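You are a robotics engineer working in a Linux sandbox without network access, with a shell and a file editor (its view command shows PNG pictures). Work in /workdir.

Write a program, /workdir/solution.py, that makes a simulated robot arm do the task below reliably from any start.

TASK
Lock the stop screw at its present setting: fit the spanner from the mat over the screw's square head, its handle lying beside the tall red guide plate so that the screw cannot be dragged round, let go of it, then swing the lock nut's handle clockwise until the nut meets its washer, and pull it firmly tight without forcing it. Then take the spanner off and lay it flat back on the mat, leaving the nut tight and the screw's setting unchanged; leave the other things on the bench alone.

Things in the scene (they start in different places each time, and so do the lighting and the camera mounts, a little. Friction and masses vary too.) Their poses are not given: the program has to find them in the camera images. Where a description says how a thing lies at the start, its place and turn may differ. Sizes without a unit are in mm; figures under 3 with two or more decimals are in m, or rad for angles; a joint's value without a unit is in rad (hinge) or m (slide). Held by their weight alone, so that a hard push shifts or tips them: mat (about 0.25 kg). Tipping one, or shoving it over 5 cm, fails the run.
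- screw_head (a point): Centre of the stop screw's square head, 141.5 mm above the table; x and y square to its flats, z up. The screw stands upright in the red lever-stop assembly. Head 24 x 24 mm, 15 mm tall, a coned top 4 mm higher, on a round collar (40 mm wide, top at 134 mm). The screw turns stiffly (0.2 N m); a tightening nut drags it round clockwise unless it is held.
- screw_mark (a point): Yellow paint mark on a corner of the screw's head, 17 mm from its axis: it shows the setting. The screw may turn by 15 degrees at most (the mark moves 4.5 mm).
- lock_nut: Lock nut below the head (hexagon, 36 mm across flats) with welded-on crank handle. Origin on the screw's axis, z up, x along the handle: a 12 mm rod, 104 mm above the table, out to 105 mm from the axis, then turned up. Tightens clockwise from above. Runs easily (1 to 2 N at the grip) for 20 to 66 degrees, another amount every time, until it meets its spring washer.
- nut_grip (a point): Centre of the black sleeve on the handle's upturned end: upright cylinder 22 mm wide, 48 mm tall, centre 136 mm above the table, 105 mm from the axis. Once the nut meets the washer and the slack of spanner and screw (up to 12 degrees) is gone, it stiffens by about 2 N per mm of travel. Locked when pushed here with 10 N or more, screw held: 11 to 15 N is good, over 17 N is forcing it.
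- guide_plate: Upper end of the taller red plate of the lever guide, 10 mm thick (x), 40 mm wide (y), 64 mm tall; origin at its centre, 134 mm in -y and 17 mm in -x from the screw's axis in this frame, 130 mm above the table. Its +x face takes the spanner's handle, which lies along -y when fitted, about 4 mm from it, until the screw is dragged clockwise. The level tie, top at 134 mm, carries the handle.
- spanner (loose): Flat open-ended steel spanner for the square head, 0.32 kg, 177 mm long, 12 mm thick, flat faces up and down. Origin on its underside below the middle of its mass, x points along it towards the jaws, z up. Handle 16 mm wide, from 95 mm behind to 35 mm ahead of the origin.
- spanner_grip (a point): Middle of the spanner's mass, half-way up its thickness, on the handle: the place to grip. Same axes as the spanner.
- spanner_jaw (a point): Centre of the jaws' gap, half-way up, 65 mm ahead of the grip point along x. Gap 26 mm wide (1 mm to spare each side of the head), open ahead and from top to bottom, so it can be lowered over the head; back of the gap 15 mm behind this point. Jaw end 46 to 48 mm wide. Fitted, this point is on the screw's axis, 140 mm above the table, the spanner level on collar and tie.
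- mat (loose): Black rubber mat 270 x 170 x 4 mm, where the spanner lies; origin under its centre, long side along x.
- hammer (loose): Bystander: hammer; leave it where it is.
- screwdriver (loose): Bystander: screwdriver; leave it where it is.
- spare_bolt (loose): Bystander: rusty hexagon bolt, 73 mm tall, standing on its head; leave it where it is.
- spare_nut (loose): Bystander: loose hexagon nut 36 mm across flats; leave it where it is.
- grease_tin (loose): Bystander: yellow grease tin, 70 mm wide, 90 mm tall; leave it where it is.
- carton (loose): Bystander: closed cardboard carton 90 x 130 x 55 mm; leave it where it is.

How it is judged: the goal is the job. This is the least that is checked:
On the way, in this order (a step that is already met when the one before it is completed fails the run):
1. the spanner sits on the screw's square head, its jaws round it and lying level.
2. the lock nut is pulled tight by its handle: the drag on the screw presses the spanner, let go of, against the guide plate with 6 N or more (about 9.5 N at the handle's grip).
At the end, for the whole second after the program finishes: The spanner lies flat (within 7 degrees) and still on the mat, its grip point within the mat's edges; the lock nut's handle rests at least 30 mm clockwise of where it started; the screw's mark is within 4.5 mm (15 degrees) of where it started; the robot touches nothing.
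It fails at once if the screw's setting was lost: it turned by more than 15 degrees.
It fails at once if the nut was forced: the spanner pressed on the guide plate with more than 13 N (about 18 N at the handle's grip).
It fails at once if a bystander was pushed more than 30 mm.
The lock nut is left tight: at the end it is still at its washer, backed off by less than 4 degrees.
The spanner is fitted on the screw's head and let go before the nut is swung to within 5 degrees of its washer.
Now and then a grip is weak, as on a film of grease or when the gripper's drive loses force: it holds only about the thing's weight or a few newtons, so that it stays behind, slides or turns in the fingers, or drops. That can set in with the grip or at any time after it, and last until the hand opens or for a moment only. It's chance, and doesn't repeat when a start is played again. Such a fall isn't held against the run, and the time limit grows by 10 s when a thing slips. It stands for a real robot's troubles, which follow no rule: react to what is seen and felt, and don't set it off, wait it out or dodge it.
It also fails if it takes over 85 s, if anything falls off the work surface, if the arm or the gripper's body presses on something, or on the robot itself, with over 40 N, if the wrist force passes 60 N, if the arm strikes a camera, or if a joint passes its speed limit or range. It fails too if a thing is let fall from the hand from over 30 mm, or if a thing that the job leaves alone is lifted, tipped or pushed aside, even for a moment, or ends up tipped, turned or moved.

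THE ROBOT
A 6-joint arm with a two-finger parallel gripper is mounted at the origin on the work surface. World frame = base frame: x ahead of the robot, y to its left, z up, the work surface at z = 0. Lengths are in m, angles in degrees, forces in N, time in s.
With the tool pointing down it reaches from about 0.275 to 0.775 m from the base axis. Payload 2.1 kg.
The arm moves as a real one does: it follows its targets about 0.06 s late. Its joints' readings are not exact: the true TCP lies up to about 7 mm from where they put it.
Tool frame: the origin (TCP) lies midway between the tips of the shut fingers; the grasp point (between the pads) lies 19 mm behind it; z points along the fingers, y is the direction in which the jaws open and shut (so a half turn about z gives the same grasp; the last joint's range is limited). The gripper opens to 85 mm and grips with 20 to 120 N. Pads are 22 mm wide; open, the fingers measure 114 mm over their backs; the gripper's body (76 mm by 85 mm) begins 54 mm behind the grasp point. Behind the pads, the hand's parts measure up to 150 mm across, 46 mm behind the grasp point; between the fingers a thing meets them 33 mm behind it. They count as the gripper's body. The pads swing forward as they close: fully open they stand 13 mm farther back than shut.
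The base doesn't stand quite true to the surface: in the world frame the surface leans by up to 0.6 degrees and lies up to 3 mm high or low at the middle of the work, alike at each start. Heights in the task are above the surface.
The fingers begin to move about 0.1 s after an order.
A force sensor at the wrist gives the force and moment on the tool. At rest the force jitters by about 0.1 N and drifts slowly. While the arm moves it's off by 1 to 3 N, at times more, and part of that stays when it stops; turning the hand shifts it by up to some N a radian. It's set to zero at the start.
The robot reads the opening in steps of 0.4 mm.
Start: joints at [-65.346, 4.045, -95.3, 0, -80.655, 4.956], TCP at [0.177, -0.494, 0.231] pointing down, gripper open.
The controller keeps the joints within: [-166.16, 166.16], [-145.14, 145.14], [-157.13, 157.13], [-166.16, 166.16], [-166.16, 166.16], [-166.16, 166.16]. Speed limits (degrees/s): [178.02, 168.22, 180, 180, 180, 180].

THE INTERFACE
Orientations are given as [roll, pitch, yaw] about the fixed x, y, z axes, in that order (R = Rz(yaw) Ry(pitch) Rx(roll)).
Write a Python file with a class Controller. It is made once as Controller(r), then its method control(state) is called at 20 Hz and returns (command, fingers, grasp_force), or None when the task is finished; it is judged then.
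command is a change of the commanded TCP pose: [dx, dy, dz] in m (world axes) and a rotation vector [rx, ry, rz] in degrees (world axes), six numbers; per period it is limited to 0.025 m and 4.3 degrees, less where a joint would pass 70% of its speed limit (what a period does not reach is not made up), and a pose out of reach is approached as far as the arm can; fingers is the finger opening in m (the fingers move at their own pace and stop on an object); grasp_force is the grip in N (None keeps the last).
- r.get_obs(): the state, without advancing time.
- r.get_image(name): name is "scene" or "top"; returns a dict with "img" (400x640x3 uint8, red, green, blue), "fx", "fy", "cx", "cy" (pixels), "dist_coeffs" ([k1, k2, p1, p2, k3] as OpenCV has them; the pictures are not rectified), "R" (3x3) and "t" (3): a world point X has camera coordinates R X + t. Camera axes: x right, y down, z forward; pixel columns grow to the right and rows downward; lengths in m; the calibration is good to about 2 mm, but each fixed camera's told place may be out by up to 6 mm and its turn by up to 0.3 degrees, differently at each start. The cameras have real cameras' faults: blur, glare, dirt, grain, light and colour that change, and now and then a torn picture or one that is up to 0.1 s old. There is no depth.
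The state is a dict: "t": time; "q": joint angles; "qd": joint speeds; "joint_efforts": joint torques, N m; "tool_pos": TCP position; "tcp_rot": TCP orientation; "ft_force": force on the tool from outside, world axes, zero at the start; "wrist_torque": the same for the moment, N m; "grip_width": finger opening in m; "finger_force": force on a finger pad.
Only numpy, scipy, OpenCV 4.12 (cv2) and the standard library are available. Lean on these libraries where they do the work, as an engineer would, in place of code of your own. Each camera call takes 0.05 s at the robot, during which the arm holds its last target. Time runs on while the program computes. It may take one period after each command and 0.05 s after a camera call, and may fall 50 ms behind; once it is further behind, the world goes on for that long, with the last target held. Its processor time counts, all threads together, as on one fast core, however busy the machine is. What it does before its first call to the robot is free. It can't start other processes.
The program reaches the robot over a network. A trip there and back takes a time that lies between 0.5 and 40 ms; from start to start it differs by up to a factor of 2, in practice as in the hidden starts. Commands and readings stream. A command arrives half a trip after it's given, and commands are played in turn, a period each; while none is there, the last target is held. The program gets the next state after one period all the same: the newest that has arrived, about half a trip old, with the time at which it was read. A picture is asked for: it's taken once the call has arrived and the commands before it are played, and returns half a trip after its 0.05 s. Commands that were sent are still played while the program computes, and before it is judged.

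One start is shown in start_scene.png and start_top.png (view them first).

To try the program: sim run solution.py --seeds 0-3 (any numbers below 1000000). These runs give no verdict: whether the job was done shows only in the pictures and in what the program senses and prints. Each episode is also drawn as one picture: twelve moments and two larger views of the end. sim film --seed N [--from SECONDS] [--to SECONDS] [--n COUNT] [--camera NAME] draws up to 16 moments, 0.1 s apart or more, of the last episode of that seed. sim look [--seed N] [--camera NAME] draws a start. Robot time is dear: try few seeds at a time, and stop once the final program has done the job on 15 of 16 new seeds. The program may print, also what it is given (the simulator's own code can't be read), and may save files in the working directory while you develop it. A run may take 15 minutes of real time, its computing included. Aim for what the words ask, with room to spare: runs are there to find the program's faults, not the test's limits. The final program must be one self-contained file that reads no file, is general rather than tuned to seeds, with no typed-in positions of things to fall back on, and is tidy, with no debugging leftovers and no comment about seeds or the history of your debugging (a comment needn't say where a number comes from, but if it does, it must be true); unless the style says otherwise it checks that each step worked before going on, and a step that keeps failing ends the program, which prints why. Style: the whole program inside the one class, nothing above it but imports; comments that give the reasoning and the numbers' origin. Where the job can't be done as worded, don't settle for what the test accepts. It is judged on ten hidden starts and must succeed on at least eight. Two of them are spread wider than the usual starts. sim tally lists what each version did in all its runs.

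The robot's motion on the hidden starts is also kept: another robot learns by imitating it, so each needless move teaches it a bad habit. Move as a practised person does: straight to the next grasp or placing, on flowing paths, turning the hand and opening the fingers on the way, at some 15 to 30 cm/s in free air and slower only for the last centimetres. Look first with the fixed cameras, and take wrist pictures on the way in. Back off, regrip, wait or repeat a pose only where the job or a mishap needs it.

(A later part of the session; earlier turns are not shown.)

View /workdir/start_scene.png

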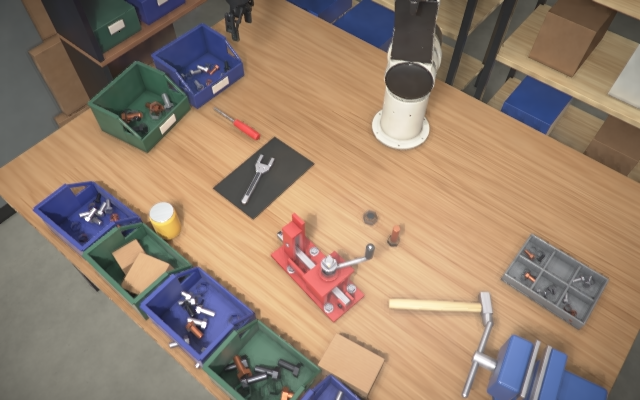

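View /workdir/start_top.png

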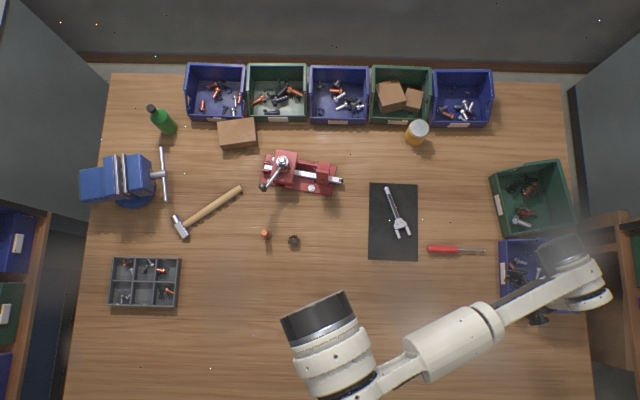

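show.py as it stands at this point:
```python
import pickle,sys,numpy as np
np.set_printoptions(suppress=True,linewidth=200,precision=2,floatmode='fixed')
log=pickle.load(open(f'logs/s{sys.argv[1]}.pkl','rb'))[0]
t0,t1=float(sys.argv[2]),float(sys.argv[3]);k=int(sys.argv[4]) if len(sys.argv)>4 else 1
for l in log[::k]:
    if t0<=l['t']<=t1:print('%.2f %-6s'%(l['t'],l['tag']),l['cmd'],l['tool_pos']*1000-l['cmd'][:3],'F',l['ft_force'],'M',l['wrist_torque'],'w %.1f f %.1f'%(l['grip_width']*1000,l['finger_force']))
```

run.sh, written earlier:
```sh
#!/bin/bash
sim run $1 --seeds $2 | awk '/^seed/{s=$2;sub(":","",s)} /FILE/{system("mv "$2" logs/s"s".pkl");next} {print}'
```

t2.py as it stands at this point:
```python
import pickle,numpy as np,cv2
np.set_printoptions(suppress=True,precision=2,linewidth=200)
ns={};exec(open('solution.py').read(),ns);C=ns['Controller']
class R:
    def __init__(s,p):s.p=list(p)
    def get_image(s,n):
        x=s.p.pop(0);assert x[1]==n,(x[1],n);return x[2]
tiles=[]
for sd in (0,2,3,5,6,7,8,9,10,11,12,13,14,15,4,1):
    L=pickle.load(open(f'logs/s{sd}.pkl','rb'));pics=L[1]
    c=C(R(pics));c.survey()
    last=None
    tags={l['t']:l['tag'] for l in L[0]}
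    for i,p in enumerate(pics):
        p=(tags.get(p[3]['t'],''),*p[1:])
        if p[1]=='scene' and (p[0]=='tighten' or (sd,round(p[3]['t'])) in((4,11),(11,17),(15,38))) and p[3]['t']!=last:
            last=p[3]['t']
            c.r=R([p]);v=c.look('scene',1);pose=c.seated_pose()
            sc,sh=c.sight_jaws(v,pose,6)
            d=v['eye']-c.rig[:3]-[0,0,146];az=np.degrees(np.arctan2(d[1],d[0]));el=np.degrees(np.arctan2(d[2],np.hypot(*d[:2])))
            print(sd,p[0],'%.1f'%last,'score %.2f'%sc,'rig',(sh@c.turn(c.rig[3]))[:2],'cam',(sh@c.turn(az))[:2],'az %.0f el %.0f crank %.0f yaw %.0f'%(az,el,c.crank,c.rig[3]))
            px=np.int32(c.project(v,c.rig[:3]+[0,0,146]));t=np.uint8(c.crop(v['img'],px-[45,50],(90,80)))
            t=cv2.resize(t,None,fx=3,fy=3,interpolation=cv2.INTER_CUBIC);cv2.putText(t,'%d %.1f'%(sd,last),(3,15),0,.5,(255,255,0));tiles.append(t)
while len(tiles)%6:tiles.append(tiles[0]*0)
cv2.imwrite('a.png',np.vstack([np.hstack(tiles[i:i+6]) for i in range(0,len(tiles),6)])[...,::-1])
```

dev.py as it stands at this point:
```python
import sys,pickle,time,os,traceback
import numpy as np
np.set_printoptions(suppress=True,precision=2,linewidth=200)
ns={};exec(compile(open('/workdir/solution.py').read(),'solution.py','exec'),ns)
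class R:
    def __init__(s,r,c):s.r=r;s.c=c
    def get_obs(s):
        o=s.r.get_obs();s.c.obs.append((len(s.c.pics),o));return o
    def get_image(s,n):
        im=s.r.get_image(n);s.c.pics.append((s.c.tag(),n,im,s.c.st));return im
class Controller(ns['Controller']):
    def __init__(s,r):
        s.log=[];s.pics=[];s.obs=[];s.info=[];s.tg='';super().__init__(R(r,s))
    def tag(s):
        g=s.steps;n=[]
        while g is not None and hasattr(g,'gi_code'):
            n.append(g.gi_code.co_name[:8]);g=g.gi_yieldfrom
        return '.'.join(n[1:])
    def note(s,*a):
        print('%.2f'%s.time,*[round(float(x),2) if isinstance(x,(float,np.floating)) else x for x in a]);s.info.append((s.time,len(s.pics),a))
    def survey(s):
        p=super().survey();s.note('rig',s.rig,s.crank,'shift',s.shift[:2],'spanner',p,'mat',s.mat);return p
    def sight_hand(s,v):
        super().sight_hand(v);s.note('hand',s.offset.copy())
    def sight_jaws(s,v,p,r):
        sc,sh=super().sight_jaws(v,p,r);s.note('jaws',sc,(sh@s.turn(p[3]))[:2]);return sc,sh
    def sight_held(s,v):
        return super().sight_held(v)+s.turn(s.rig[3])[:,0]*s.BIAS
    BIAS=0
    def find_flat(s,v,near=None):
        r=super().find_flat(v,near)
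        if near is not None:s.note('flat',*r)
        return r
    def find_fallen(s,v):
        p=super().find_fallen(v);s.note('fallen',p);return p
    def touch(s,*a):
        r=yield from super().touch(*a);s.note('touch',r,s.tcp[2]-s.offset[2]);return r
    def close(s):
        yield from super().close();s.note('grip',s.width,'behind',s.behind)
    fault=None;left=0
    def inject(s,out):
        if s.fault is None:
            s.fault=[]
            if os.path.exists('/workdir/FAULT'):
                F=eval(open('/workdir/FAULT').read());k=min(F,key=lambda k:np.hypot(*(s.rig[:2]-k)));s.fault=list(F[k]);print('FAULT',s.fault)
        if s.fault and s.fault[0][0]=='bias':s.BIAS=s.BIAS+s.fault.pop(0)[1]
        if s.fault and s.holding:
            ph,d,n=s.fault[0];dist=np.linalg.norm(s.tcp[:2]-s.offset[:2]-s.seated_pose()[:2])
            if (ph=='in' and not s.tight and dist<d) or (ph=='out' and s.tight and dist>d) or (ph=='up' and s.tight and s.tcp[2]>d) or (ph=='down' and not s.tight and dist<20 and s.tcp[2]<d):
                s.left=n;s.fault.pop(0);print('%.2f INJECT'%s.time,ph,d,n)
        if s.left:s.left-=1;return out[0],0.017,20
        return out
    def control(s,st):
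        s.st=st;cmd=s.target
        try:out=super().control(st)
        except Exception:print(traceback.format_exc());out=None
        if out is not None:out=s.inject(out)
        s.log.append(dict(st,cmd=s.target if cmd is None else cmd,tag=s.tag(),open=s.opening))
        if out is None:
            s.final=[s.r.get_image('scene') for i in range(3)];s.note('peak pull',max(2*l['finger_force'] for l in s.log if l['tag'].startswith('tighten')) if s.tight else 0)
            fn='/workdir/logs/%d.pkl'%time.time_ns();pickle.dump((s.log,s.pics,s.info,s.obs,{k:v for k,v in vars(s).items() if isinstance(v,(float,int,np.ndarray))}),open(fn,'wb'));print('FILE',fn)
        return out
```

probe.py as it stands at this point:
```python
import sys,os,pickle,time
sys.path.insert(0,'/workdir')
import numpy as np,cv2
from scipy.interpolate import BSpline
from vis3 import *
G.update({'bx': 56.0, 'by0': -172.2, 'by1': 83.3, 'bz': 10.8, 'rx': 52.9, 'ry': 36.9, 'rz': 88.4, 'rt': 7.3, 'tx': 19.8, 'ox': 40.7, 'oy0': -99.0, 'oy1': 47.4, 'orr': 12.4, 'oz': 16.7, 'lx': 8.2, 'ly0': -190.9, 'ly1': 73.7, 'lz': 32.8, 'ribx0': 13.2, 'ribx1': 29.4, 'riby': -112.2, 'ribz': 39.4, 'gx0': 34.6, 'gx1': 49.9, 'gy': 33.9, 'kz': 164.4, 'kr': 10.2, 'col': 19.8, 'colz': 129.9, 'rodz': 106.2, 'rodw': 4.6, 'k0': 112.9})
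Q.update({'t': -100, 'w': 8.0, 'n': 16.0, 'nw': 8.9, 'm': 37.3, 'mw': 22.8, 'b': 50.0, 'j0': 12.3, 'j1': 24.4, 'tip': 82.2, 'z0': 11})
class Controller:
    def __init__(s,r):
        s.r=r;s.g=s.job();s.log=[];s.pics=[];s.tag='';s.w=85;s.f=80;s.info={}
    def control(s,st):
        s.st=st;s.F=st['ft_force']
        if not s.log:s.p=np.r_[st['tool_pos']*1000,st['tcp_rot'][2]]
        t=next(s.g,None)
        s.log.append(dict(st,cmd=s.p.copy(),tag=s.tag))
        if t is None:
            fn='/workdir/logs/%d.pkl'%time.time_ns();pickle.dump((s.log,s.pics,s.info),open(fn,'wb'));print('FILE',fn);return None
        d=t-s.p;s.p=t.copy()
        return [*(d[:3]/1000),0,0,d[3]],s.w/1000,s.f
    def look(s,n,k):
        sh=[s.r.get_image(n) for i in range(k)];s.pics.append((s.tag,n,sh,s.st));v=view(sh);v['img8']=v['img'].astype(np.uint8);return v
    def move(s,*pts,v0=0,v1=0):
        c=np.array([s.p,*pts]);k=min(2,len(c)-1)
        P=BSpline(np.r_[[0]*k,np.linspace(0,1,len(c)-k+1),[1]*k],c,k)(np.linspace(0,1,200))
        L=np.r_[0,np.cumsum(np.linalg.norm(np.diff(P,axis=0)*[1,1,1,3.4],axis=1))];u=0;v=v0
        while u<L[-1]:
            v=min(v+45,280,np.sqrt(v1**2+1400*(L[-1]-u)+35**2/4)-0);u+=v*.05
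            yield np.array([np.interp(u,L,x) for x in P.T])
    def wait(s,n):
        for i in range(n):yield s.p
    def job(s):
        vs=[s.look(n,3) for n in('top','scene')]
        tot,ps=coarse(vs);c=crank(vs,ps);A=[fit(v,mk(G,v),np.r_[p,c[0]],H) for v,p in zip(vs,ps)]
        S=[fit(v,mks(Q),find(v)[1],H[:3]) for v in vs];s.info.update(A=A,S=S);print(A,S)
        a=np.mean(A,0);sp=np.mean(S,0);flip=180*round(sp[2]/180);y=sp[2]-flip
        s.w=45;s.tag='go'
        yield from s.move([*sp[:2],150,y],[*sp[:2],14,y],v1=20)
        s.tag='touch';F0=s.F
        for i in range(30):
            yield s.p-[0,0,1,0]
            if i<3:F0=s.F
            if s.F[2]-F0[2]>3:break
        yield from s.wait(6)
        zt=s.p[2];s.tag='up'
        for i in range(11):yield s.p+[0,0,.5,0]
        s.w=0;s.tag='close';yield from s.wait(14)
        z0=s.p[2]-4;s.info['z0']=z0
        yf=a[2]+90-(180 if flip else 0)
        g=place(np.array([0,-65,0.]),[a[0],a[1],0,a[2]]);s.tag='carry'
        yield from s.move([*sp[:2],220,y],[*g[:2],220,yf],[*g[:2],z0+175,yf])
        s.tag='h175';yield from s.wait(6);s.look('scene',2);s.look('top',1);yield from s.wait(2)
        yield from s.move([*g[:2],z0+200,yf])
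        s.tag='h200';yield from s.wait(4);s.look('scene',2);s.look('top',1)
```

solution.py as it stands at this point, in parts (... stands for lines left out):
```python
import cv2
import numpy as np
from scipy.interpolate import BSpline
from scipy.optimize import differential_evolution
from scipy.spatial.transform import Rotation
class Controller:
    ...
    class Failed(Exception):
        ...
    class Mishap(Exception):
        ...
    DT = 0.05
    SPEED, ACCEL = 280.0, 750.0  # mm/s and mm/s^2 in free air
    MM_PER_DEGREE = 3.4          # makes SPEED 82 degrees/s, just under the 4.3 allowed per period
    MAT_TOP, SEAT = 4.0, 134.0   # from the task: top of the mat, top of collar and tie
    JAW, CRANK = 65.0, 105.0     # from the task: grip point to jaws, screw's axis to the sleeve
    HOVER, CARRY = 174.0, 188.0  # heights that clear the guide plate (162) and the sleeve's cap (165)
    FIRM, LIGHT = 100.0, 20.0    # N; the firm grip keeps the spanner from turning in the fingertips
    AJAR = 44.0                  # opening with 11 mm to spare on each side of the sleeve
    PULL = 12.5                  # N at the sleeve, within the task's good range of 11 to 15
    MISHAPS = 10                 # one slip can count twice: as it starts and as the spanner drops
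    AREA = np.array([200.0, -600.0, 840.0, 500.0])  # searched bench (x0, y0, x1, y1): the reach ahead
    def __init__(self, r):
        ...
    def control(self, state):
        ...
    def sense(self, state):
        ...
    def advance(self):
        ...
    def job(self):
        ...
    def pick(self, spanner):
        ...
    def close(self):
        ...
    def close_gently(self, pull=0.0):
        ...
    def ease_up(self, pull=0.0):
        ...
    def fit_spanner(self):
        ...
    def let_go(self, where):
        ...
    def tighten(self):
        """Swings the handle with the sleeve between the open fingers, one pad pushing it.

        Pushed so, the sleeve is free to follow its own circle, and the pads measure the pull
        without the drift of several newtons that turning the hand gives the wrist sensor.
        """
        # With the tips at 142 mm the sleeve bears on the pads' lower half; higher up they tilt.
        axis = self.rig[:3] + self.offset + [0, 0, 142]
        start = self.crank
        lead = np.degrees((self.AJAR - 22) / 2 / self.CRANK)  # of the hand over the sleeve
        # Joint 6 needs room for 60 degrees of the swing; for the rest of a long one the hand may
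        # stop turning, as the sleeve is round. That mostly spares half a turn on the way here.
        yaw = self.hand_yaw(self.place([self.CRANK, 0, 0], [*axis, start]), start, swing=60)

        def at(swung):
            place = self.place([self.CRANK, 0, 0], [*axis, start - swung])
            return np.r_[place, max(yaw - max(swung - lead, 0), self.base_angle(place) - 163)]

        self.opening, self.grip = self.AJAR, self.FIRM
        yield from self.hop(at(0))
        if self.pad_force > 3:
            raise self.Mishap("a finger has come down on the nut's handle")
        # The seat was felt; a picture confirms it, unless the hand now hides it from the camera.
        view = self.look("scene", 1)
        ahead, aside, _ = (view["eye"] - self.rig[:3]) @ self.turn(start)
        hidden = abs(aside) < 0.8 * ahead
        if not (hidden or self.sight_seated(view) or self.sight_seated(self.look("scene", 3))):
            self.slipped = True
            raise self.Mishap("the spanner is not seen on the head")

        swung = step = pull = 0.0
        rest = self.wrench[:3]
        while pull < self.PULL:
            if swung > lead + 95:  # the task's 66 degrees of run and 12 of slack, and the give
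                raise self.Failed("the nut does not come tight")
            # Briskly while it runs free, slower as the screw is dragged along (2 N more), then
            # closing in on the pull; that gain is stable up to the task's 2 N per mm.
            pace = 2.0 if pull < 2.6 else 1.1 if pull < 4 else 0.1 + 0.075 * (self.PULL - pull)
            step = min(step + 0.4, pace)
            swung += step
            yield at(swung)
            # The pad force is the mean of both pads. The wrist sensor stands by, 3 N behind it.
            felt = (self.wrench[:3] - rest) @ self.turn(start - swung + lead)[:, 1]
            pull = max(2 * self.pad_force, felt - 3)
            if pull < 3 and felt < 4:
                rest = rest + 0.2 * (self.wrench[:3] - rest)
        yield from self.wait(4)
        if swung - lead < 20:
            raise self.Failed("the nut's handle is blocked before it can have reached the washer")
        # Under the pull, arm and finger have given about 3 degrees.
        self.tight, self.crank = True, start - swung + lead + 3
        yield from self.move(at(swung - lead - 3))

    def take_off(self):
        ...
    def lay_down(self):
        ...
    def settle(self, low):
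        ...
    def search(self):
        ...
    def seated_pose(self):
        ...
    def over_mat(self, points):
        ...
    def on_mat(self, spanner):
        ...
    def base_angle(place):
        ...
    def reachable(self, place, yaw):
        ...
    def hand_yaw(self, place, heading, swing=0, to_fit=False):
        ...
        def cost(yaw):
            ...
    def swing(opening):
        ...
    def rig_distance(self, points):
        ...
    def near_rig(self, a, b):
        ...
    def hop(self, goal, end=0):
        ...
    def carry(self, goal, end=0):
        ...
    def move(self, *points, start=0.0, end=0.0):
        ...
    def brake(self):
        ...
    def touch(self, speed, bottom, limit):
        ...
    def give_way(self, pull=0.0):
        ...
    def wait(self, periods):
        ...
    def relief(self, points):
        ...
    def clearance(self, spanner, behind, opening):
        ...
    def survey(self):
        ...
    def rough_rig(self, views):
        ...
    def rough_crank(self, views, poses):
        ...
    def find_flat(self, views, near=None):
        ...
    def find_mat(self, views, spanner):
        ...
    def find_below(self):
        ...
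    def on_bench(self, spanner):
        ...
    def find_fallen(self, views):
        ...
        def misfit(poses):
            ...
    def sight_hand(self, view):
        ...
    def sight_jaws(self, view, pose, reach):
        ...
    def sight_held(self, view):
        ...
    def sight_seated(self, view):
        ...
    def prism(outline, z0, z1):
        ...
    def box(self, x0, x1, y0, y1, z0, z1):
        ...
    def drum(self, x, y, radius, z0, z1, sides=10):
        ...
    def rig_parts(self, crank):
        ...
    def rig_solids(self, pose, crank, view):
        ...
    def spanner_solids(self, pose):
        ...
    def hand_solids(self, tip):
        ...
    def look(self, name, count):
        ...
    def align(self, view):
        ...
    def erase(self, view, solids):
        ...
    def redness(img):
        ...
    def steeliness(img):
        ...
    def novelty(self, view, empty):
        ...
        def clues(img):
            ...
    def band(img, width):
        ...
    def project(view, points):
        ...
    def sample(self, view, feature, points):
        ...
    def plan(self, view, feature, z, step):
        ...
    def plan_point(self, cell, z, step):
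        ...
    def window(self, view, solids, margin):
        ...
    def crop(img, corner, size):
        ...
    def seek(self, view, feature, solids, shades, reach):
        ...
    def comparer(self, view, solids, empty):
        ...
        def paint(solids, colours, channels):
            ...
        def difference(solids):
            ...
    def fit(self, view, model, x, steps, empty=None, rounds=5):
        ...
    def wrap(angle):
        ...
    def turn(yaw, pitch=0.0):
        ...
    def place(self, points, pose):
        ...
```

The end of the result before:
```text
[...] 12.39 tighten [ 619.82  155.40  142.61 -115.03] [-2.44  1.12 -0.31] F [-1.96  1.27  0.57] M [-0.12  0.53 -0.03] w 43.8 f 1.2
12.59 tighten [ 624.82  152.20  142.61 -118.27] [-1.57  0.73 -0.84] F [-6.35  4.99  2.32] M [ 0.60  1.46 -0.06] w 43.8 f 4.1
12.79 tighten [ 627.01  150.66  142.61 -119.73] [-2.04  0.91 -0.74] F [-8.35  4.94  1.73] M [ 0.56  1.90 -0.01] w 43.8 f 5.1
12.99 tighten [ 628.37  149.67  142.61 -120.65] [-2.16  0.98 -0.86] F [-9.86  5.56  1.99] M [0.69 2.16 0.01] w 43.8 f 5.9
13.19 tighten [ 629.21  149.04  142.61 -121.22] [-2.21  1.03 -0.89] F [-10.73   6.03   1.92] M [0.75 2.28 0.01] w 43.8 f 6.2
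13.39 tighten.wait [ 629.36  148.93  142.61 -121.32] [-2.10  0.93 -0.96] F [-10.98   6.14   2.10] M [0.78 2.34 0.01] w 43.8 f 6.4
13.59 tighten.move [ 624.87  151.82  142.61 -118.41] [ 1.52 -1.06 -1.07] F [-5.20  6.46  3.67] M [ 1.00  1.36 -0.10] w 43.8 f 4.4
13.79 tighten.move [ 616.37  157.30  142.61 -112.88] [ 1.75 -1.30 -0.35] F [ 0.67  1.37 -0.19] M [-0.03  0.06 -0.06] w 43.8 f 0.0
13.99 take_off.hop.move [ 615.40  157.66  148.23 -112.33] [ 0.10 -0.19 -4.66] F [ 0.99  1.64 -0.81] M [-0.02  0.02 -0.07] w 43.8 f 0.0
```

```bash
cd /workdir && rm FAULT && cat > t3.py <<'E'
import pickle,numpy as np,cv2,sys
np.set_printoptions(suppress=True,precision=1,linewidth=200)
ns={};exec(open('solution.py').read(),ns);C=ns['Controller']
class R:
    def __init__(s,p):s.p=list(p)
    def get_image(s,n):
        x=s.p.pop(0);assert x[1]==n,(x[1],n);return x[2]
tiles=[]
def mark(c,v):
    g=np.stack(np.meshgrid(np.arange(-30,30,.25),np.arange(30,-30,-.25)),-1)
    P=np.concatenate([g,np.full(g.shape[:2]+(1,),149.)],-1)@c.turn(c.rig[3]).T+c.rig[:3]
    t=cv2.remap(v['img'],np.float32(c.project(v,P)),None,cv2.INTER_CUBIC)
    y=cv2.GaussianBlur(t[...,1]-t[...,2],(0,0),5);r=np.hypot(g[...,0],g[...,1]);y[(r>21)|(r<8)]=0
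    w=np.clip(y-.7*y.max(),0,None);m=(g*w[...,None]).sum((0,1))/w.sum()
    return m,np.uint8(t.clip(0,255))
for sd in map(int,sys.argv[1:]):
    L=pickle.load(open(f'logs/s{sd}.pkl','rb'));pics=L[1]
    c=C(R(pics));c.survey();c.r=R(pics);v0=c.look('scene',3);c.r=R(pics[-3:]);v1=c.look('scene',3)
    f=lambda v,a:c.fit(v,lambda x:c.rig_solids(c.rig,x[0],v),np.r_[a],[.6],rounds=8)[0]
    a0,a1=f(v0,c.crank),f(v1,L[4]['crank'])
    (m0,t0),(m1,t1)=mark(c,v0),mark(c,v1)
    print(sd,'crank %.1f -> %.1f (moved %.1f), at full pull less give %.1f'%(a0,a1,a0-a1,L[4]['crank']),'mark',m0,m1,'moved %.1f mm'%np.linalg.norm(m1-m0))
    tiles.append(np.vstack([t0,t1]))
cv2.imwrite('a.png',np.hstack(tiles[:8])[...,::-1])
E
python3 t3.py 10 11 12 13 14 15 4 1
```

```text
10 crank 105.5 -> 66.5 (moved 39.0), at full pull less give 61.7 mark [7.8 7.3] [9.1 5.7] moved 2.0 mm
11 crank 152.4 -> 117.6 (moved 34.9), at full pull less give 112.4 mark [ 1.9 -3.2] [ -7.1 -17.8] moved 17.1 mm
12 crank 152.8 -> 122.0 (moved 30.7), at full pull less give 118.0 mark [-9.9  3.4] [-12.2   2.6] moved 2.5 mm
13 crank 136.6 -> 78.3 (moved 58.3), at full pull less give 73.0 mark [ 2.1 -5.9] [ 4.2 -3. ] moved 3.6 mm
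14 crank 150.3 -> 109.5 (moved 40.9), at full pull less give 104.7 mark [-10.8   3. ] [-19.6  -2.7] moved 10.5 mm
15 crank 133.3 -> 101.1 (moved 32.2), at full pull less give 96.7 mark [7.1 8.5] [8.4 6.9] moved 2.1 mm
4 crank 134.5 -> 97.6 (moved 36.9), at full pull less give 93.6 mark [ -1.1 -19.2] [ -0.9 -18.8] moved 0.4 mm
1 crank 154.5 -> 116.5 (moved 38.0), at full pull less give 112.1 mark [5.8 7.9] [-5.6  3.5] moved 12.2 mm
```

View /workdir/a.png

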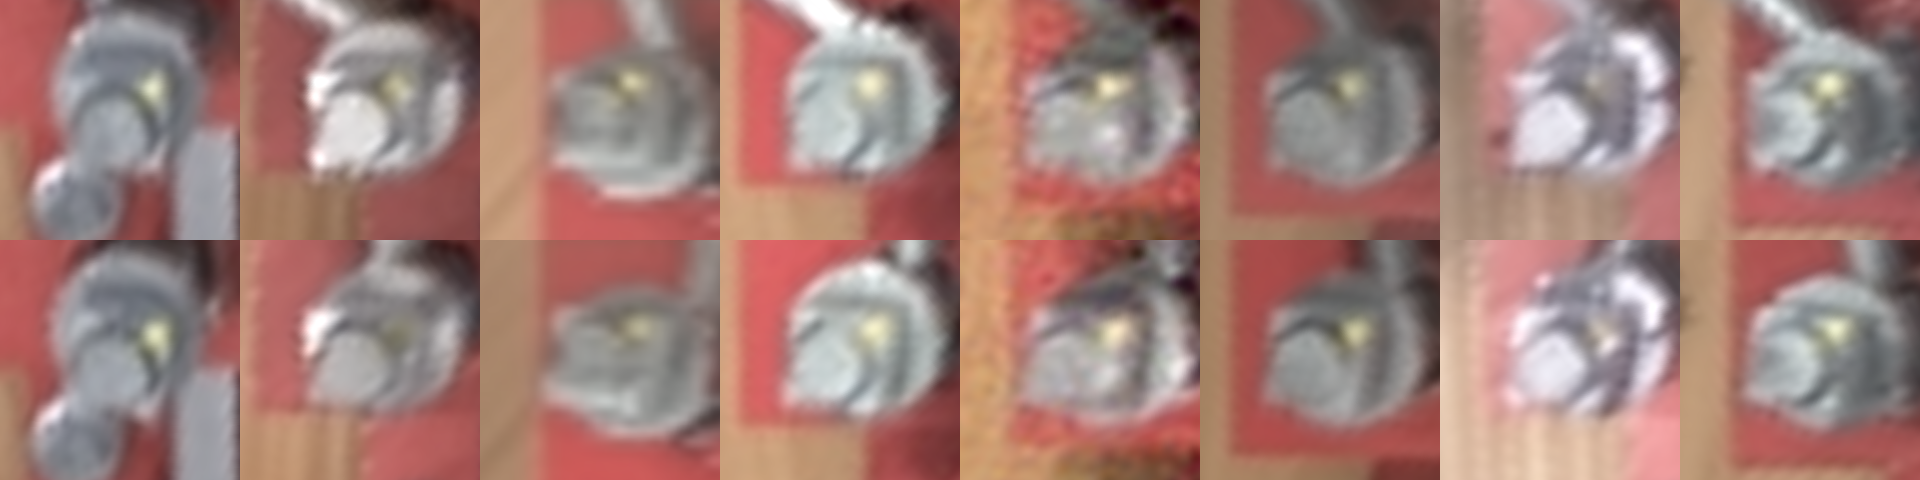

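```bash
cd /workdir && python3 - <<'E'
s=open('solution.py').read()
old='''        # Under the pull, arm and finger have given about 3 degrees.
        self.tight, self.crank = True, start - swung + lead + 3
        yield from self.move(at(swung - lead - 3))
'''
new='''        # Arm, finger and washer give under the pull: pictures show the handle at rest 7 degrees back.
        self.tight, self.crank = True, start - swung + lead + 7
        yield from self.move(at(swung - lead - 7))
'''
assert old in s
open('solution.py','w').write(s.replace(old,new))
d=open('dev.py').read()
d=d.replace("    fault=None;left=0\n","""    def wait(s,n):
        yield from super().wait(n)
        if n==4:s.pullpics=len(s.pics);s.look('scene',3);s.look('top',3)
    fault=None;left=0
""").replace("s.final=[s.r.get_image('scene') for i in range(3)]","s.final=[s.r.get_image(n) for n in ['top']*3+['scene']*3]")
open('dev2.py','w').write(d)
E
./run.sh dev2.py 100-101; cat > t4.py <<'E'
exec(open('t3.py').read().split('for sd in')[0])
for sd in map(int,sys.argv[1:]):
    L=pickle.load(open(f'logs/s{sd}.pkl','rb'));pics=L[1];k=L[4]['pullpics']
    c=C(R(pics));c.survey();row=[]
    for name,i in(('start',0),('pull',k),('end',-3)):
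        c.r=R(pics[i:]);v=c.look('scene',3)
        # rod angle from the grey streak
        A=np.arange(L[4]['crank']-15,c.crank+10,.2);pts=np.array([c.place([[r,0,106] for r in range(48,80,2)],[*c.rig[:3],a]) for a in A])
        img=cv2.GaussianBlur(v['img'],(0,0),.8);wm=(img[...,0]-img[...,2])/(img.sum(2)+30)
        p=c.sample(v,np.float32(wm),pts).mean(1);w=np.clip(p.min()+.4*(np.median(p)-p.min())-p,0,None)
        m,t=mark(c,v);print(sd,name,'rod %.1f'%((A*w).sum()/w.sum()),end=' | ')
        g=np.stack(np.meshgrid(np.arange(-130,60,.5),np.arange(130,-30,-.5)),-1);P=np.concatenate([g,np.full(g.shape[:2]+(1,),106.)],-1)@c.turn(c.rig[3]).T+c.rig[:3]
        row.append(np.uint8(cv2.remap(v['img'],np.float32(c.project(v,P)),None,cv2.INTER_CUBIC).clip(0,255)))
    print();tiles.append(np.hstack(row))
cv2.imwrite('a.png',np.vstack(tiles)[...,::-1])
E
python3 t4.py 100 101
```

```text
seed 100: ran (23.02 s, 0.99 s of it while the program computed)
  peaks (forces smoothed over 0.04 s; joint_speed as a share of its limit): {'wrist_N': 29.71, 'joint_speed': 0.42}
  printed:
    0.00 rig [630.1  149.3    0.   -18.93] 120.53 shift [ -5.03 -10.52] spanner [ 434.   -224.08    4.    168.83] mat [ 464.   -218.08    4.      3.  ]
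    3.49 hand [ 0.36 -0.2   0.  ]
    4.59 touch True -0.71
    4.99 grip 12.8 behind 0
    7.84 hand [-1.14 -5.18 -0.08]
    7.84 jaws 0.75 [2.6  0.97]
    9.54 touch True 136.9
    11.14 jaws 0.7 [-1.01  0.67]
    16.55 grip 13.19 behind 0
    20.20 touch True 5.72
    21.20 flat 0.71 [ 463.3  -217.93    4.      1.74]
    Done: the nut is tight and the spanner is back on the mat.
    21.20 peak pull 12.75
seed 101: ran (25.02 s, 0.97 s of it while the program computed)
  peaks (forces smoothed over 0.04 s; joint_speed as a share of its limit): {'wrist_N': 22.45, 'joint_speed': 0.43}
  printed:
    0.00 rig [633.78  90.6    0.    -2.17] 167.44 shift [-4.92 -2.74] spanner [ 421.53 -313.13    4.   -148.73] mat [ 421.53 -331.13    4.      0.  ]
    3.64 hand [-8.75 -5.15  0.  ]
    4.69 touch True -0.39
    5.09 grip 12.8 behind 0
    8.24 hand [-6.64 -7.1   0.24]
    8.24 jaws 0.59 [0.29 2.77]
    9.04 touch True 150.84
    9.59 touch True 149.37
    10.49 touch True 142.18
    12.29 jaws 0.52 [-0.88 -0.51]
    18.31 grip 13.19 behind 0
    22.21 touch True 5.61
    23.21 flat 0.94 [ 426.11 -334.04    4.     -0.04]
    Done: the nut is tight and the spanner is back on the mat.
    23.21 peak pull 12.58
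seed 100 drawn, picture: /workdir/pics/film_45_100.png
seed 101 drawn, picture: /workdir/pics/film_45_101.png
2 run
100 start rod 118.7 | 100 pull rod 106.2 | 100 end rod 72.7 | 
101 start rod 167.4 | 101 pull rod 146.9 | 101 end rod 93.1 |
```

View /workdir/a.png

```bash
cd /workdir && python3 show.py 101 8.1 11 1; python3 show.py 100 15.8 17.6 1
```

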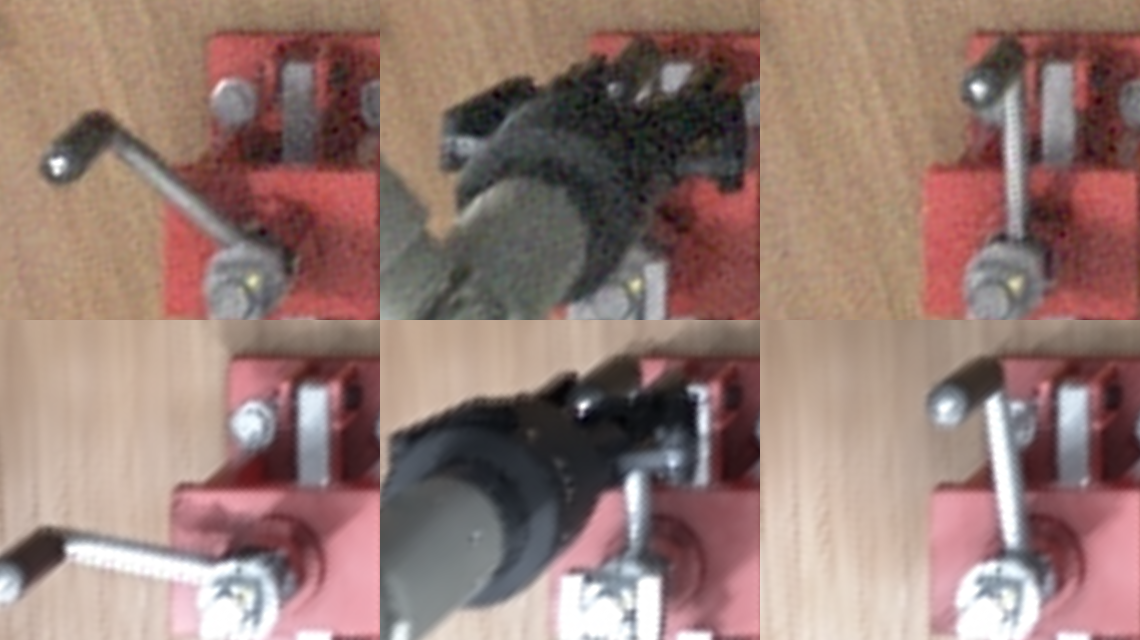

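```text
8.29 fit_span.move [623.37  20.09 174.56 -91.67] [-0.66  0.13  2.24] F [ 1.28  0.49 -2.35] M [-0.03  0.06  0.06] w 12.8 f 97.9
8.34 fit_span.move [624.77  19.40 171.15 -91.67] [-1.36  0.61  4.72] F [ 1.41  0.75 -2.09] M [-0.03  0.08  0.06] w 12.8 f 97.9
8.39 fit_span.move [626.30  18.63 165.80 -91.67] [-1.36  0.84  7.39] F [ 2.22  0.79 -1.94] M [-0.02  0.05  0.05] w 12.8 f 98.0
8.44 fit_span.move [626.97  18.30 161.56 -91.67] [-0.29  0.40  6.79] F [ 2.49  0.67 -3.21] M [-0.06 -0.02  0.04] w 12.8 f 97.9
8.49 fit_span.move [627.17  18.20 158.68 -91.67] [ 0.36 -0.16  4.21] F [ 2.34  0.04 -3.86] M [-0.07 -0.04  0.07] w 12.8 f 97.9
8.54 fit_span.touch.touch [627.20  18.19 157.20 -91.67] [ 0.08 -0.53  1.09] F [ 1.94  0.21 -4.21] M [-0.07  0.03  0.06] w 12.8 f 97.9
8.59 fit_span.touch.touch [627.20  18.19 156.40 -91.67] [-0.43 -0.62 -0.66] F [ 1.35  0.73 -3.99] M [-0.05  0.05  0.07] w 12.8 f 97.9
8.64 fit_span.touch.touch [627.20  18.19 155.60 -91.67] [-0.42 -0.60 -0.55] F [ 1.64  0.53 -2.93] M [-0.04  0.03  0.07] w 12.8 f 97.9
8.69 fit_span.touch.touch [627.20  18.19 154.80 -91.67] [-0.11 -0.57  0.04] F [ 1.70  0.44 -3.02] M [-0.03  0.03  0.05] w 12.8 f 97.9
8.74 fit_span.touch.touch [627.20  18.19 154.00 -91.67] [ 0.13 -0.55  0.58] F [ 1.63  0.42 -2.97] M [-0.03  0.02  0.06] w 12.8 f 97.9
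8.79 fit_span.touch.touch [627.20  18.19 153.20 -91.67] [ 0.22 -0.55  0.96] F [ 1.64  0.31 -2.98] M [-0.05  0.02  0.04] w 12.8 f 97.9
8.84 fit_span.touch.touch [627.20  18.19 152.40 -91.67] [ 0.24 -0.55  1.28] F [ 1.63  0.51 -2.97] M [-0.02  0.04  0.05] w 12.8 f 97.9
8.89 fit_span.touch.touch [627.20  18.19 151.60 -91.67] [ 0.27 -0.53  1.61] F [ 1.45  0.57 -3.09] M [-0.04  0.05  0.04] w 12.8 f 97.9
8.94 fit_span.touch.touch [627.20  18.19 150.80 -91.67] [ 0.30 -0.54  1.82] F [ 1.52  0.34 -2.99] M [-0.05  0.05  0.05] w 12.8 f 97.9
8.99 fit_span.touch.touch [627.20  18.19 150.00 -91.67] [ 0.31 -0.51  1.89] F [ 1.68  0.38 -1.96] M [-0.02  0.05  0.08] w 12.8 f 98.0
9.04 fit_span [627.20  18.19 149.20 -91.67] [ 0.34 -0.50  1.87] F [ 1.62 -0.31 -1.50] M [-0.13  0.06  0.06] w 12.4 f 97.9
9.09 fit_span [627.20  18.19 149.20 -91.67] [ 0.30 -0.47  1.02] F [ 2.01 -0.23 -0.61] M [-0.02  0.00  0.04] w 12.4 f 98.0
9.14 fit_span [627.20  18.19 149.20 -91.67] [ 0.07 -0.37  0.44] F [ 0.90  0.45 -3.17] M [-0.11  0.17  0.11] w 12.4 f 98.0
9.19 fit_span [627.20  18.19 149.20 -91.67] [-0.05 -0.32  0.18] F [ 1.20  0.34 -2.93] M [-0.09  0.10  0.08] w 12.4 f 98.0
9.24 fit_span [627.20  18.19 151.20 -91.67] [-0.06 -0.28 -1.84] F [ 1.51  0.30 -2.92] M [-0.06  0.05  0.09] w 12.4 f 98.0
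9.29 fit_span.wait.wait [628.28  17.75 151.20 -91.67] [-1.42  0.16 -1.48] F [ 0.88  0.21 -3.75] M [-0.05  0.10  0.09] w 12.4 f 98.0
9.34 fit_span.wait.wait [628.28  17.75 151.20 -91.67] [-0.82  0.24 -0.50] F [-0.01  0.73 -4.13] M [-0.07  0.39  0.18] w 12.4 f 97.9
9.39 fit_span.touch.touch [628.28  17.75 151.20 -91.67] [-0.43  0.31 -0.12] F [-1.15  0.53 -4.30] M [-0.14  0.55  0.21] w 12.4 f 98.0
9.44 fit_span.touch.touch [628.28  17.75 150.40 -91.67] [-0.45  0.29  0.54] F [-1.04  0.34 -4.24] M [-0.10  0.50  0.20] w 12.4 f 98.0
9.49 fit_span.touch.touch [628.28  17.75 149.60 -91.67] [-0.40  0.29  1.13] F [-1.89  0.27 -3.51] M [-0.09  0.69  0.26] w 12.4 f 98.1
9.54 fit_span.touch.touch [628.28  17.75 148.80 -91.67] [-0.21  0.30  1.51] F [-2.72  0.26 -2.11] M [-0.03  0.85  0.31] w 12.4 f 98.3
9.59 fit_span [628.28  17.75 148.00 -91.67] [-0.11  0.26  1.60] F [-2.97  0.42 -0.36] M [0.12 0.94 0.33] w 12.4 f 98.5
9.64 fit_span [628.28  17.75 148.00 -91.67] [-0.16  0.23  0.83] F [-3.47  0.58 -0.95] M [0.13 1.00 0.36] w 12.4 f 98.5
9.69 fit_span [628.28  17.75 148.00 -91.67] [-0.27  0.19  0.35] F [-3.33  0.97 -0.97] M [0.17 1.01 0.37] w 12.4 f 98.5
9.74 fit_span [628.28  17.75 148.00 -91.67] [-0.28  0.16  0.26] F [-3.70  1.23 -0.77] M [0.23 1.09 0.36] w 12.4 f 98.5
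9.79 fit_span [628.28  17.75 150.00 -91.67] [-0.28  0.16 -1.74] F [-3.50  1.21 -0.77] M [0.25 1.05 0.36] w 12.4 f 98.5
9.84 fit_span.wait.wait [627.17  17.39 150.00 -91.67] [ 0.67  0.48 -1.49] F [-2.26  1.53 -2.21] M [0.23 0.76 0.26] w 12.4 f 98.3
9.89 fit_span.wait.wait [627.17  17.39 150.00 -91.67] [ 0.42  0.37 -0.91] F [-0.98  1.93 -3.59] M [0.17 0.49 0.17] w 12.4 f 98.0
9.94 fit_span.touch.touch [627.17  17.39 150.00 -91.67] [ 0.22  0.17 -0.41] F [ 0.08  0.52 -3.54] M [-0.03  0.32  0.13] w 12.4 f 98.0
9.99 fit_span.touch.touch [627.17  17.39 149.20 -91.67] [0.26 0.07 0.74] F [ 0.01  0.78 -3.38] M [0.00 0.36 0.15] w 12.4 f 98.1
10.04 fit_span.touch.touch [627.17  17.39 148.40 -91.67] [0.25 0.00 1.34] F [-0.42  0.93 -2.93] M [0.09 0.45 0.20] w 12.4 f 98.1
10.09 fit_span.touch.touch [627.17  17.39 147.60 -91.67] [0.29 0.01 1.71] F [-0.55  0.71 -1.70] M [0.09 0.46 0.20] w 12.4 f 98.3
10.14 fit_span.touch.touch [627.17  17.39 146.80 -91.67] [ 0.30 -0.03  1.88] F [-0.56  0.54 -1.88] M [0.04 0.48 0.19] w 12.4 f 98.3
10.19 fit_span.touch.touch [627.17  17.39 146.00 -91.67] [ 0.26 -0.03  1.85] F [-0.65  0.29 -1.89] M [0.04 0.47 0.20] w 12.4 f 98.3
10.24 fit_span.touch.touch [627.17  17.39 145.20 -91.67] [ 0.22 -0.04  1.68] F [-0.41  0.42 -2.16] M [0.02 0.46 0.18] w 12.4 f 98.3
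10.29 fit_span.touch.touch [627.17  17.39 144.40 -91.67] [ 0.20 -0.05  1.51] F [-0.29  0.67 -2.03] M [0.03 0.42 0.17] w 12.4 f 98.3
10.34 fit_span.touch.touch [627.17  17.39 143.60 -91.67] [ 0.16 -0.04  1.34] F [-0.22  0.54 -2.09] M [0.02 0.40 0.17] w 12.4 f 98.3
10.39 fit_span.touch.touch [627.17  17.39 142.80 -91.67] [ 0.15 -0.09  1.24] F [-0.00  0.54 -1.99] M [0.04 0.36 0.17] w 12.4 f 98.3
10.44 fit_span.touch.touch [627.17  17.39 142.00 -91.67] [ 0.13 -0.11  1.17] F [-0.08  0.48 -1.54] M [0.03 0.38 0.16] w 12.4 f 98.3
10.49 fit_span.let_go.wait.wait [627.17  17.39 141.20 -91.67] [ 0.15 -0.12  1.21] F [-0.52  1.28 -0.19] M [0.04 0.43 0.15] w 12.4 f 98.4
10.54 fit_span.let_go.wait.wait [627.17  17.39 141.20 -91.67] [ 0.15 -0.11  0.56] F [-0.35  1.81  0.38] M [0.06 0.40 0.16] w 12.4 f 98.5
10.59 fit_span.let_go.wait.wait [627.17  17.39 141.20 -91.67] [ 0.14 -0.12  0.33] F [-0.28  1.96  0.66] M [0.06 0.41 0.15] w 12.4 f 98.6
10.64 tighten.hop.move [627.17  17.39 141.20 -91.67] [ 0.25 -0.21  0.29] F [1.55 0.50 0.45] M [-0.03  0.03  0.08] w 18.2 f 0.0
10.69 tighten.hop.move [627.15  17.40 143.08 -91.66] [ 0.38 -0.29 -1.58] F [1.77 0.53 0.17] M [-0.02  0.01  0.06] w 25.6 f 0.0
10.74 tighten.hop.move [627.04  17.50 146.81 -91.57] [-0.04 -0.43 -4.77] F [ 1.69  0.15 -0.81] M [-0.01  0.04  0.06] w 33.4 f 0.0
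10.79 tighten.hop.move [626.64  17.86 152.30 -91.26] [-0.41 -0.86 -7.61] F [ 1.59 -0.05 -1.30] M [0.00 0.02 0.05] w 40.7 f 0.0
10.84 tighten.hop.move [625.68  18.71 159.20 -90.49] [ 0.16 -1.69 -9.33] F [ 1.93 -0.15 -1.02] M [-0.03  0.01  0.05] w 43.8 f 0.0
10.89 tighten.hop.move [623.86  20.33 166.79 -89.05] [ 1.39 -2.75 -9.69] F [ 2.00  0.29 -1.20] M [-0.02  0.01  0.04] w 43.8 f 0.0
10.94 tighten.hop.move [621.04  22.84 174.16 -86.82] [ 2.96 -3.84 -8.89] F [ 1.42  0.41 -0.08] M [-0.03 -0.02  0.04] w 43.8 f 0.0
10.99 tighten.hop.move [617.27  26.20 180.69 -83.83] [ 4.55 -4.87 -7.27] F [ 1.99  0.01 -0.36] M [-0.03  0.00  0.04] w 43.8 f 0.0
15.80 take_off.close_ge [ 607.11   82.92  135.42 -110.43] [ 0.19 -0.52  1.67] F [-2.48  0.21 -0.74] M [0.01 0.02 0.02] w 43.8 f 0.0
15.85 take_off.close_ge [ 607.11   82.92  135.42 -110.43] [ 0.08 -0.35  0.20] F [-2.50  0.54 -0.24] M [-0.02  0.02  0.02] w 43.8 f 0.0
15.90 take_off.close_ge [ 607.11   82.95  135.42 -110.43] [ 0.15 -0.24  0.09] F [-2.18  0.50  0.57] M [-0.00  0.01  0.03] w 43.8 f 0.0
15.95 take_off.close_ge [ 607.13   82.97  135.42 -110.42] [ 0.16 -0.17  0.08] F [-2.30  0.45  0.34] M [-0.01  0.01  0.00] w 38.8 f 0.0
16.00 take_off.close_ge [ 607.15   82.99  135.42 -110.42] [ 0.14 -0.14  0.07] F [-2.35  0.48  0.10] M [-0.01  0.03  0.02] w 33.0 f 0.0
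16.05 take_off.close_ge [ 607.16   83.01  135.42 -110.42] [ 0.17 -0.15  0.15] F [-2.30  0.38  0.08] M [0.00 0.02 0.01] w 26.8 f 0.0
16.10 take_off.close_ge [ 607.17   83.03  135.42 -110.42] [ 0.19 -0.16  0.21] F [-2.27  0.36  0.11] M [0.00 0.05 0.02] w 24.4 f 0.0
16.15 take_off.close_ge [ 607.19   83.04  135.42 -110.42] [ 0.20 -0.16  0.27] F [-2.33  0.37  0.20] M [0.01 0.01 0.02] w 22.9 f 0.0
16.20 take_off.close_ge [ 607.20   83.05  135.42 -110.42] [ 0.21 -0.17  0.33] F [-2.28  0.51  0.12] M [0.01 0.02 0.02] w 21.7 f 0.0
16.25 take_off.close_ge [ 607.22   83.07  135.42 -110.41] [ 0.21 -0.19  0.36] F [-2.37  0.51  0.13] M [-0.01  0.02  0.02] w 20.2 f 0.0
16.30 take_off.close_ge [ 607.23   83.10  135.42 -110.41] [ 0.20 -0.22  0.36] F [-2.36  0.50  0.19] M [0.02 0.03 0.02] w 18.6 f 0.0
16.35 take_off.close_ge [ 607.24   83.12  135.42 -110.41] [-0.11 -0.11  0.35] F [-6.25  1.36  3.10] M [0.15 0.77 0.00] w 17.1 f 1.9
16.40 take_off.close_ge [ 607.27   83.10  135.42 -110.42] [-0.52  0.04  0.42] F [-6.59  0.19  3.04] M [-0.06  0.82  0.03] w 15.9 f 9.3
16.45 take_off.close_ge [ 607.29   82.98  135.42 -110.41] [-0.53  0.15  0.46] F [-7.02  0.25  3.53] M [-0.03  0.93  0.01] w 15.5 f 20.7
16.50 take_off.close_ge.close.close [ 607.26   82.86  135.42 -110.41] [-0.50  0.27  0.46] F [-7.12  0.21  3.45] M [-0.03  0.94 -0.02] w 15.5 f 20.7
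16.55 take_off.ease_up [ 607.26   82.86  135.42 -110.41] [-0.49  0.27  0.75] F [-8.71 -0.18  6.46] M [-0.11  1.26 -0.00] w 13.2 f 93.5
16.60 take_off.ease_up [ 607.10   82.72  136.62 -110.42] [-0.32  0.42 -0.40] F [-6.95 -0.09  2.05] M [-0.10  0.94 -0.00] w 12.8 f 97.9
16.65 take_off.ease_up [ 607.09   82.58  137.82 -110.43] [-0.30  0.56 -1.46] F [-5.30  0.28 -4.13] M [-0.08  0.60  0.02] w 12.8 f 97.9
16.70 take_off.ease_up [ 607.20   82.47  139.02 -110.43] [-0.55  0.70 -2.26] F [-2.49  3.59 -6.99] M [ 0.45  0.08 -0.05] w 12.8 f 97.9
16.75 take_off.ease_up [ 607.54   82.62  140.22 -110.47] [-0.98  0.57 -2.74] F [ -1.50   4.36 -10.47] M [ 0.47 -0.07 -0.09] w 12.8 f 97.9
16.80 take_off.ease_up [ 607.96   82.83  141.42 -110.53] [-1.38  0.40 -2.86] F [ -2.08   4.90 -13.98] M [ 0.36  0.12 -0.07] w 12.8 f 97.9
16.85 take_off.ease_up [ 608.33   83.09  142.62 -110.58] [-1.68  0.16 -2.78] F [ -4.12   4.58 -16.64] M [0.02 0.51 0.00] w 12.8 f 97.9
16.90 take_off.ease_up [ 608.54   83.33  143.82 -110.59] [-1.82 -0.07 -2.73] F [ -5.62   3.37 -18.42] M [-0.36  0.92  0.08] w 12.8 f 97.8
16.95 take_off.ease_up [ 608.63   83.46  145.02 -110.55] [-1.85 -0.22 -2.84] F [ -7.02   1.79 -17.56] M [-0.66  1.13  0.12] w 12.8 f 97.9
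17.00 take_off.ease_up [ 608.61   83.47  146.22 -110.49] [-1.71 -0.21 -3.06] F [ -7.52   1.58 -17.60] M [-0.66  1.30  0.17] w 12.8 f 97.9
17.05 take_off.ease_up [ 608.55   83.46  147.42 -110.39] [-1.54 -0.15 -3.11] F [ -7.64   2.05 -17.19] M [-0.55  1.27  0.17] w 12.8 f 97.9
17.10 take_off.ease_up [ 608.47   83.49  148.62 -110.30] [-1.37 -0.19 -2.98] F [ -7.50   1.81 -15.85] M [-0.50  1.19  0.16] w 12.8 f 98.1
17.15 take_off.ease_up [ 608.41   83.51  149.82 -110.22] [-1.17 -0.17 -2.70] F [ -7.29   1.85 -14.09] M [-0.40  1.12  0.20] w 12.8 f 98.4
17.20 take_off.ease_up [ 608.37   83.52  151.02 -110.11] [-0.92 -0.20 -2.30] F [ -7.23   1.62 -11.89] M [-0.26  1.10  0.19] w 12.8 f 98.7
17.25 take_off.ease_up [ 608.33   83.52  152.22 -110.00] [-0.58 -0.13 -1.75] F [-6.88  1.74 -8.13] M [-0.07  1.03  0.27] w 12.8 f 99.2
17.30 take_off.ease_up [ 608.32   83.52  153.42 -109.85] [ 0.27 -0.14 -0.93] F [-2.48 -0.01 -3.22] M [-0.05  0.06 -0.01] w 12.8 f 99.8
17.35 take_off.ease_up [ 608.32   83.50  155.62 -109.86] [ 1.25 -0.15 -0.94] F [-1.87  0.17 -3.28] M [-0.02 -0.02 -0.00] w 12.8 f 99.8
17.40 take_off.ease_up [ 608.37   83.50  158.82 -109.87] [ 1.01 -0.23 -1.93] F [-2.30  0.34 -3.61] M [-0.03  0.04 -0.00] w 12.8 f 99.8
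17.45 lay_down [ 608.38   83.51  163.02 -109.89] [ 0.66 -0.30 -3.35] F [-2.47 -0.23 -3.71] M [-0.01  0.05  0.00] w 12.8 f 99.8
17.50 lay_down [ 608.20   83.13  169.06 -109.97] [ 0.56 -0.00 -5.54] F [-2.23  0.34 -4.53] M [0.00 0.02 0.02] w 12.8 f 99.8
17.55 lay_down [ 607.26   81.14  176.52 -110.40] [ 1.04  1.61 -7.59] F [-1.56  0.67 -3.66] M [0.03 0.02 0.02] w 12.8 f 99.8
17.60 lay_down [ 604.84   76.01  183.43 -111.53] [ 2.61  5.17 -7.63] F [-1.63  2.24 -3.26] M [ 0.12 -0.03  0.01] w 12.8 f 99.8
```

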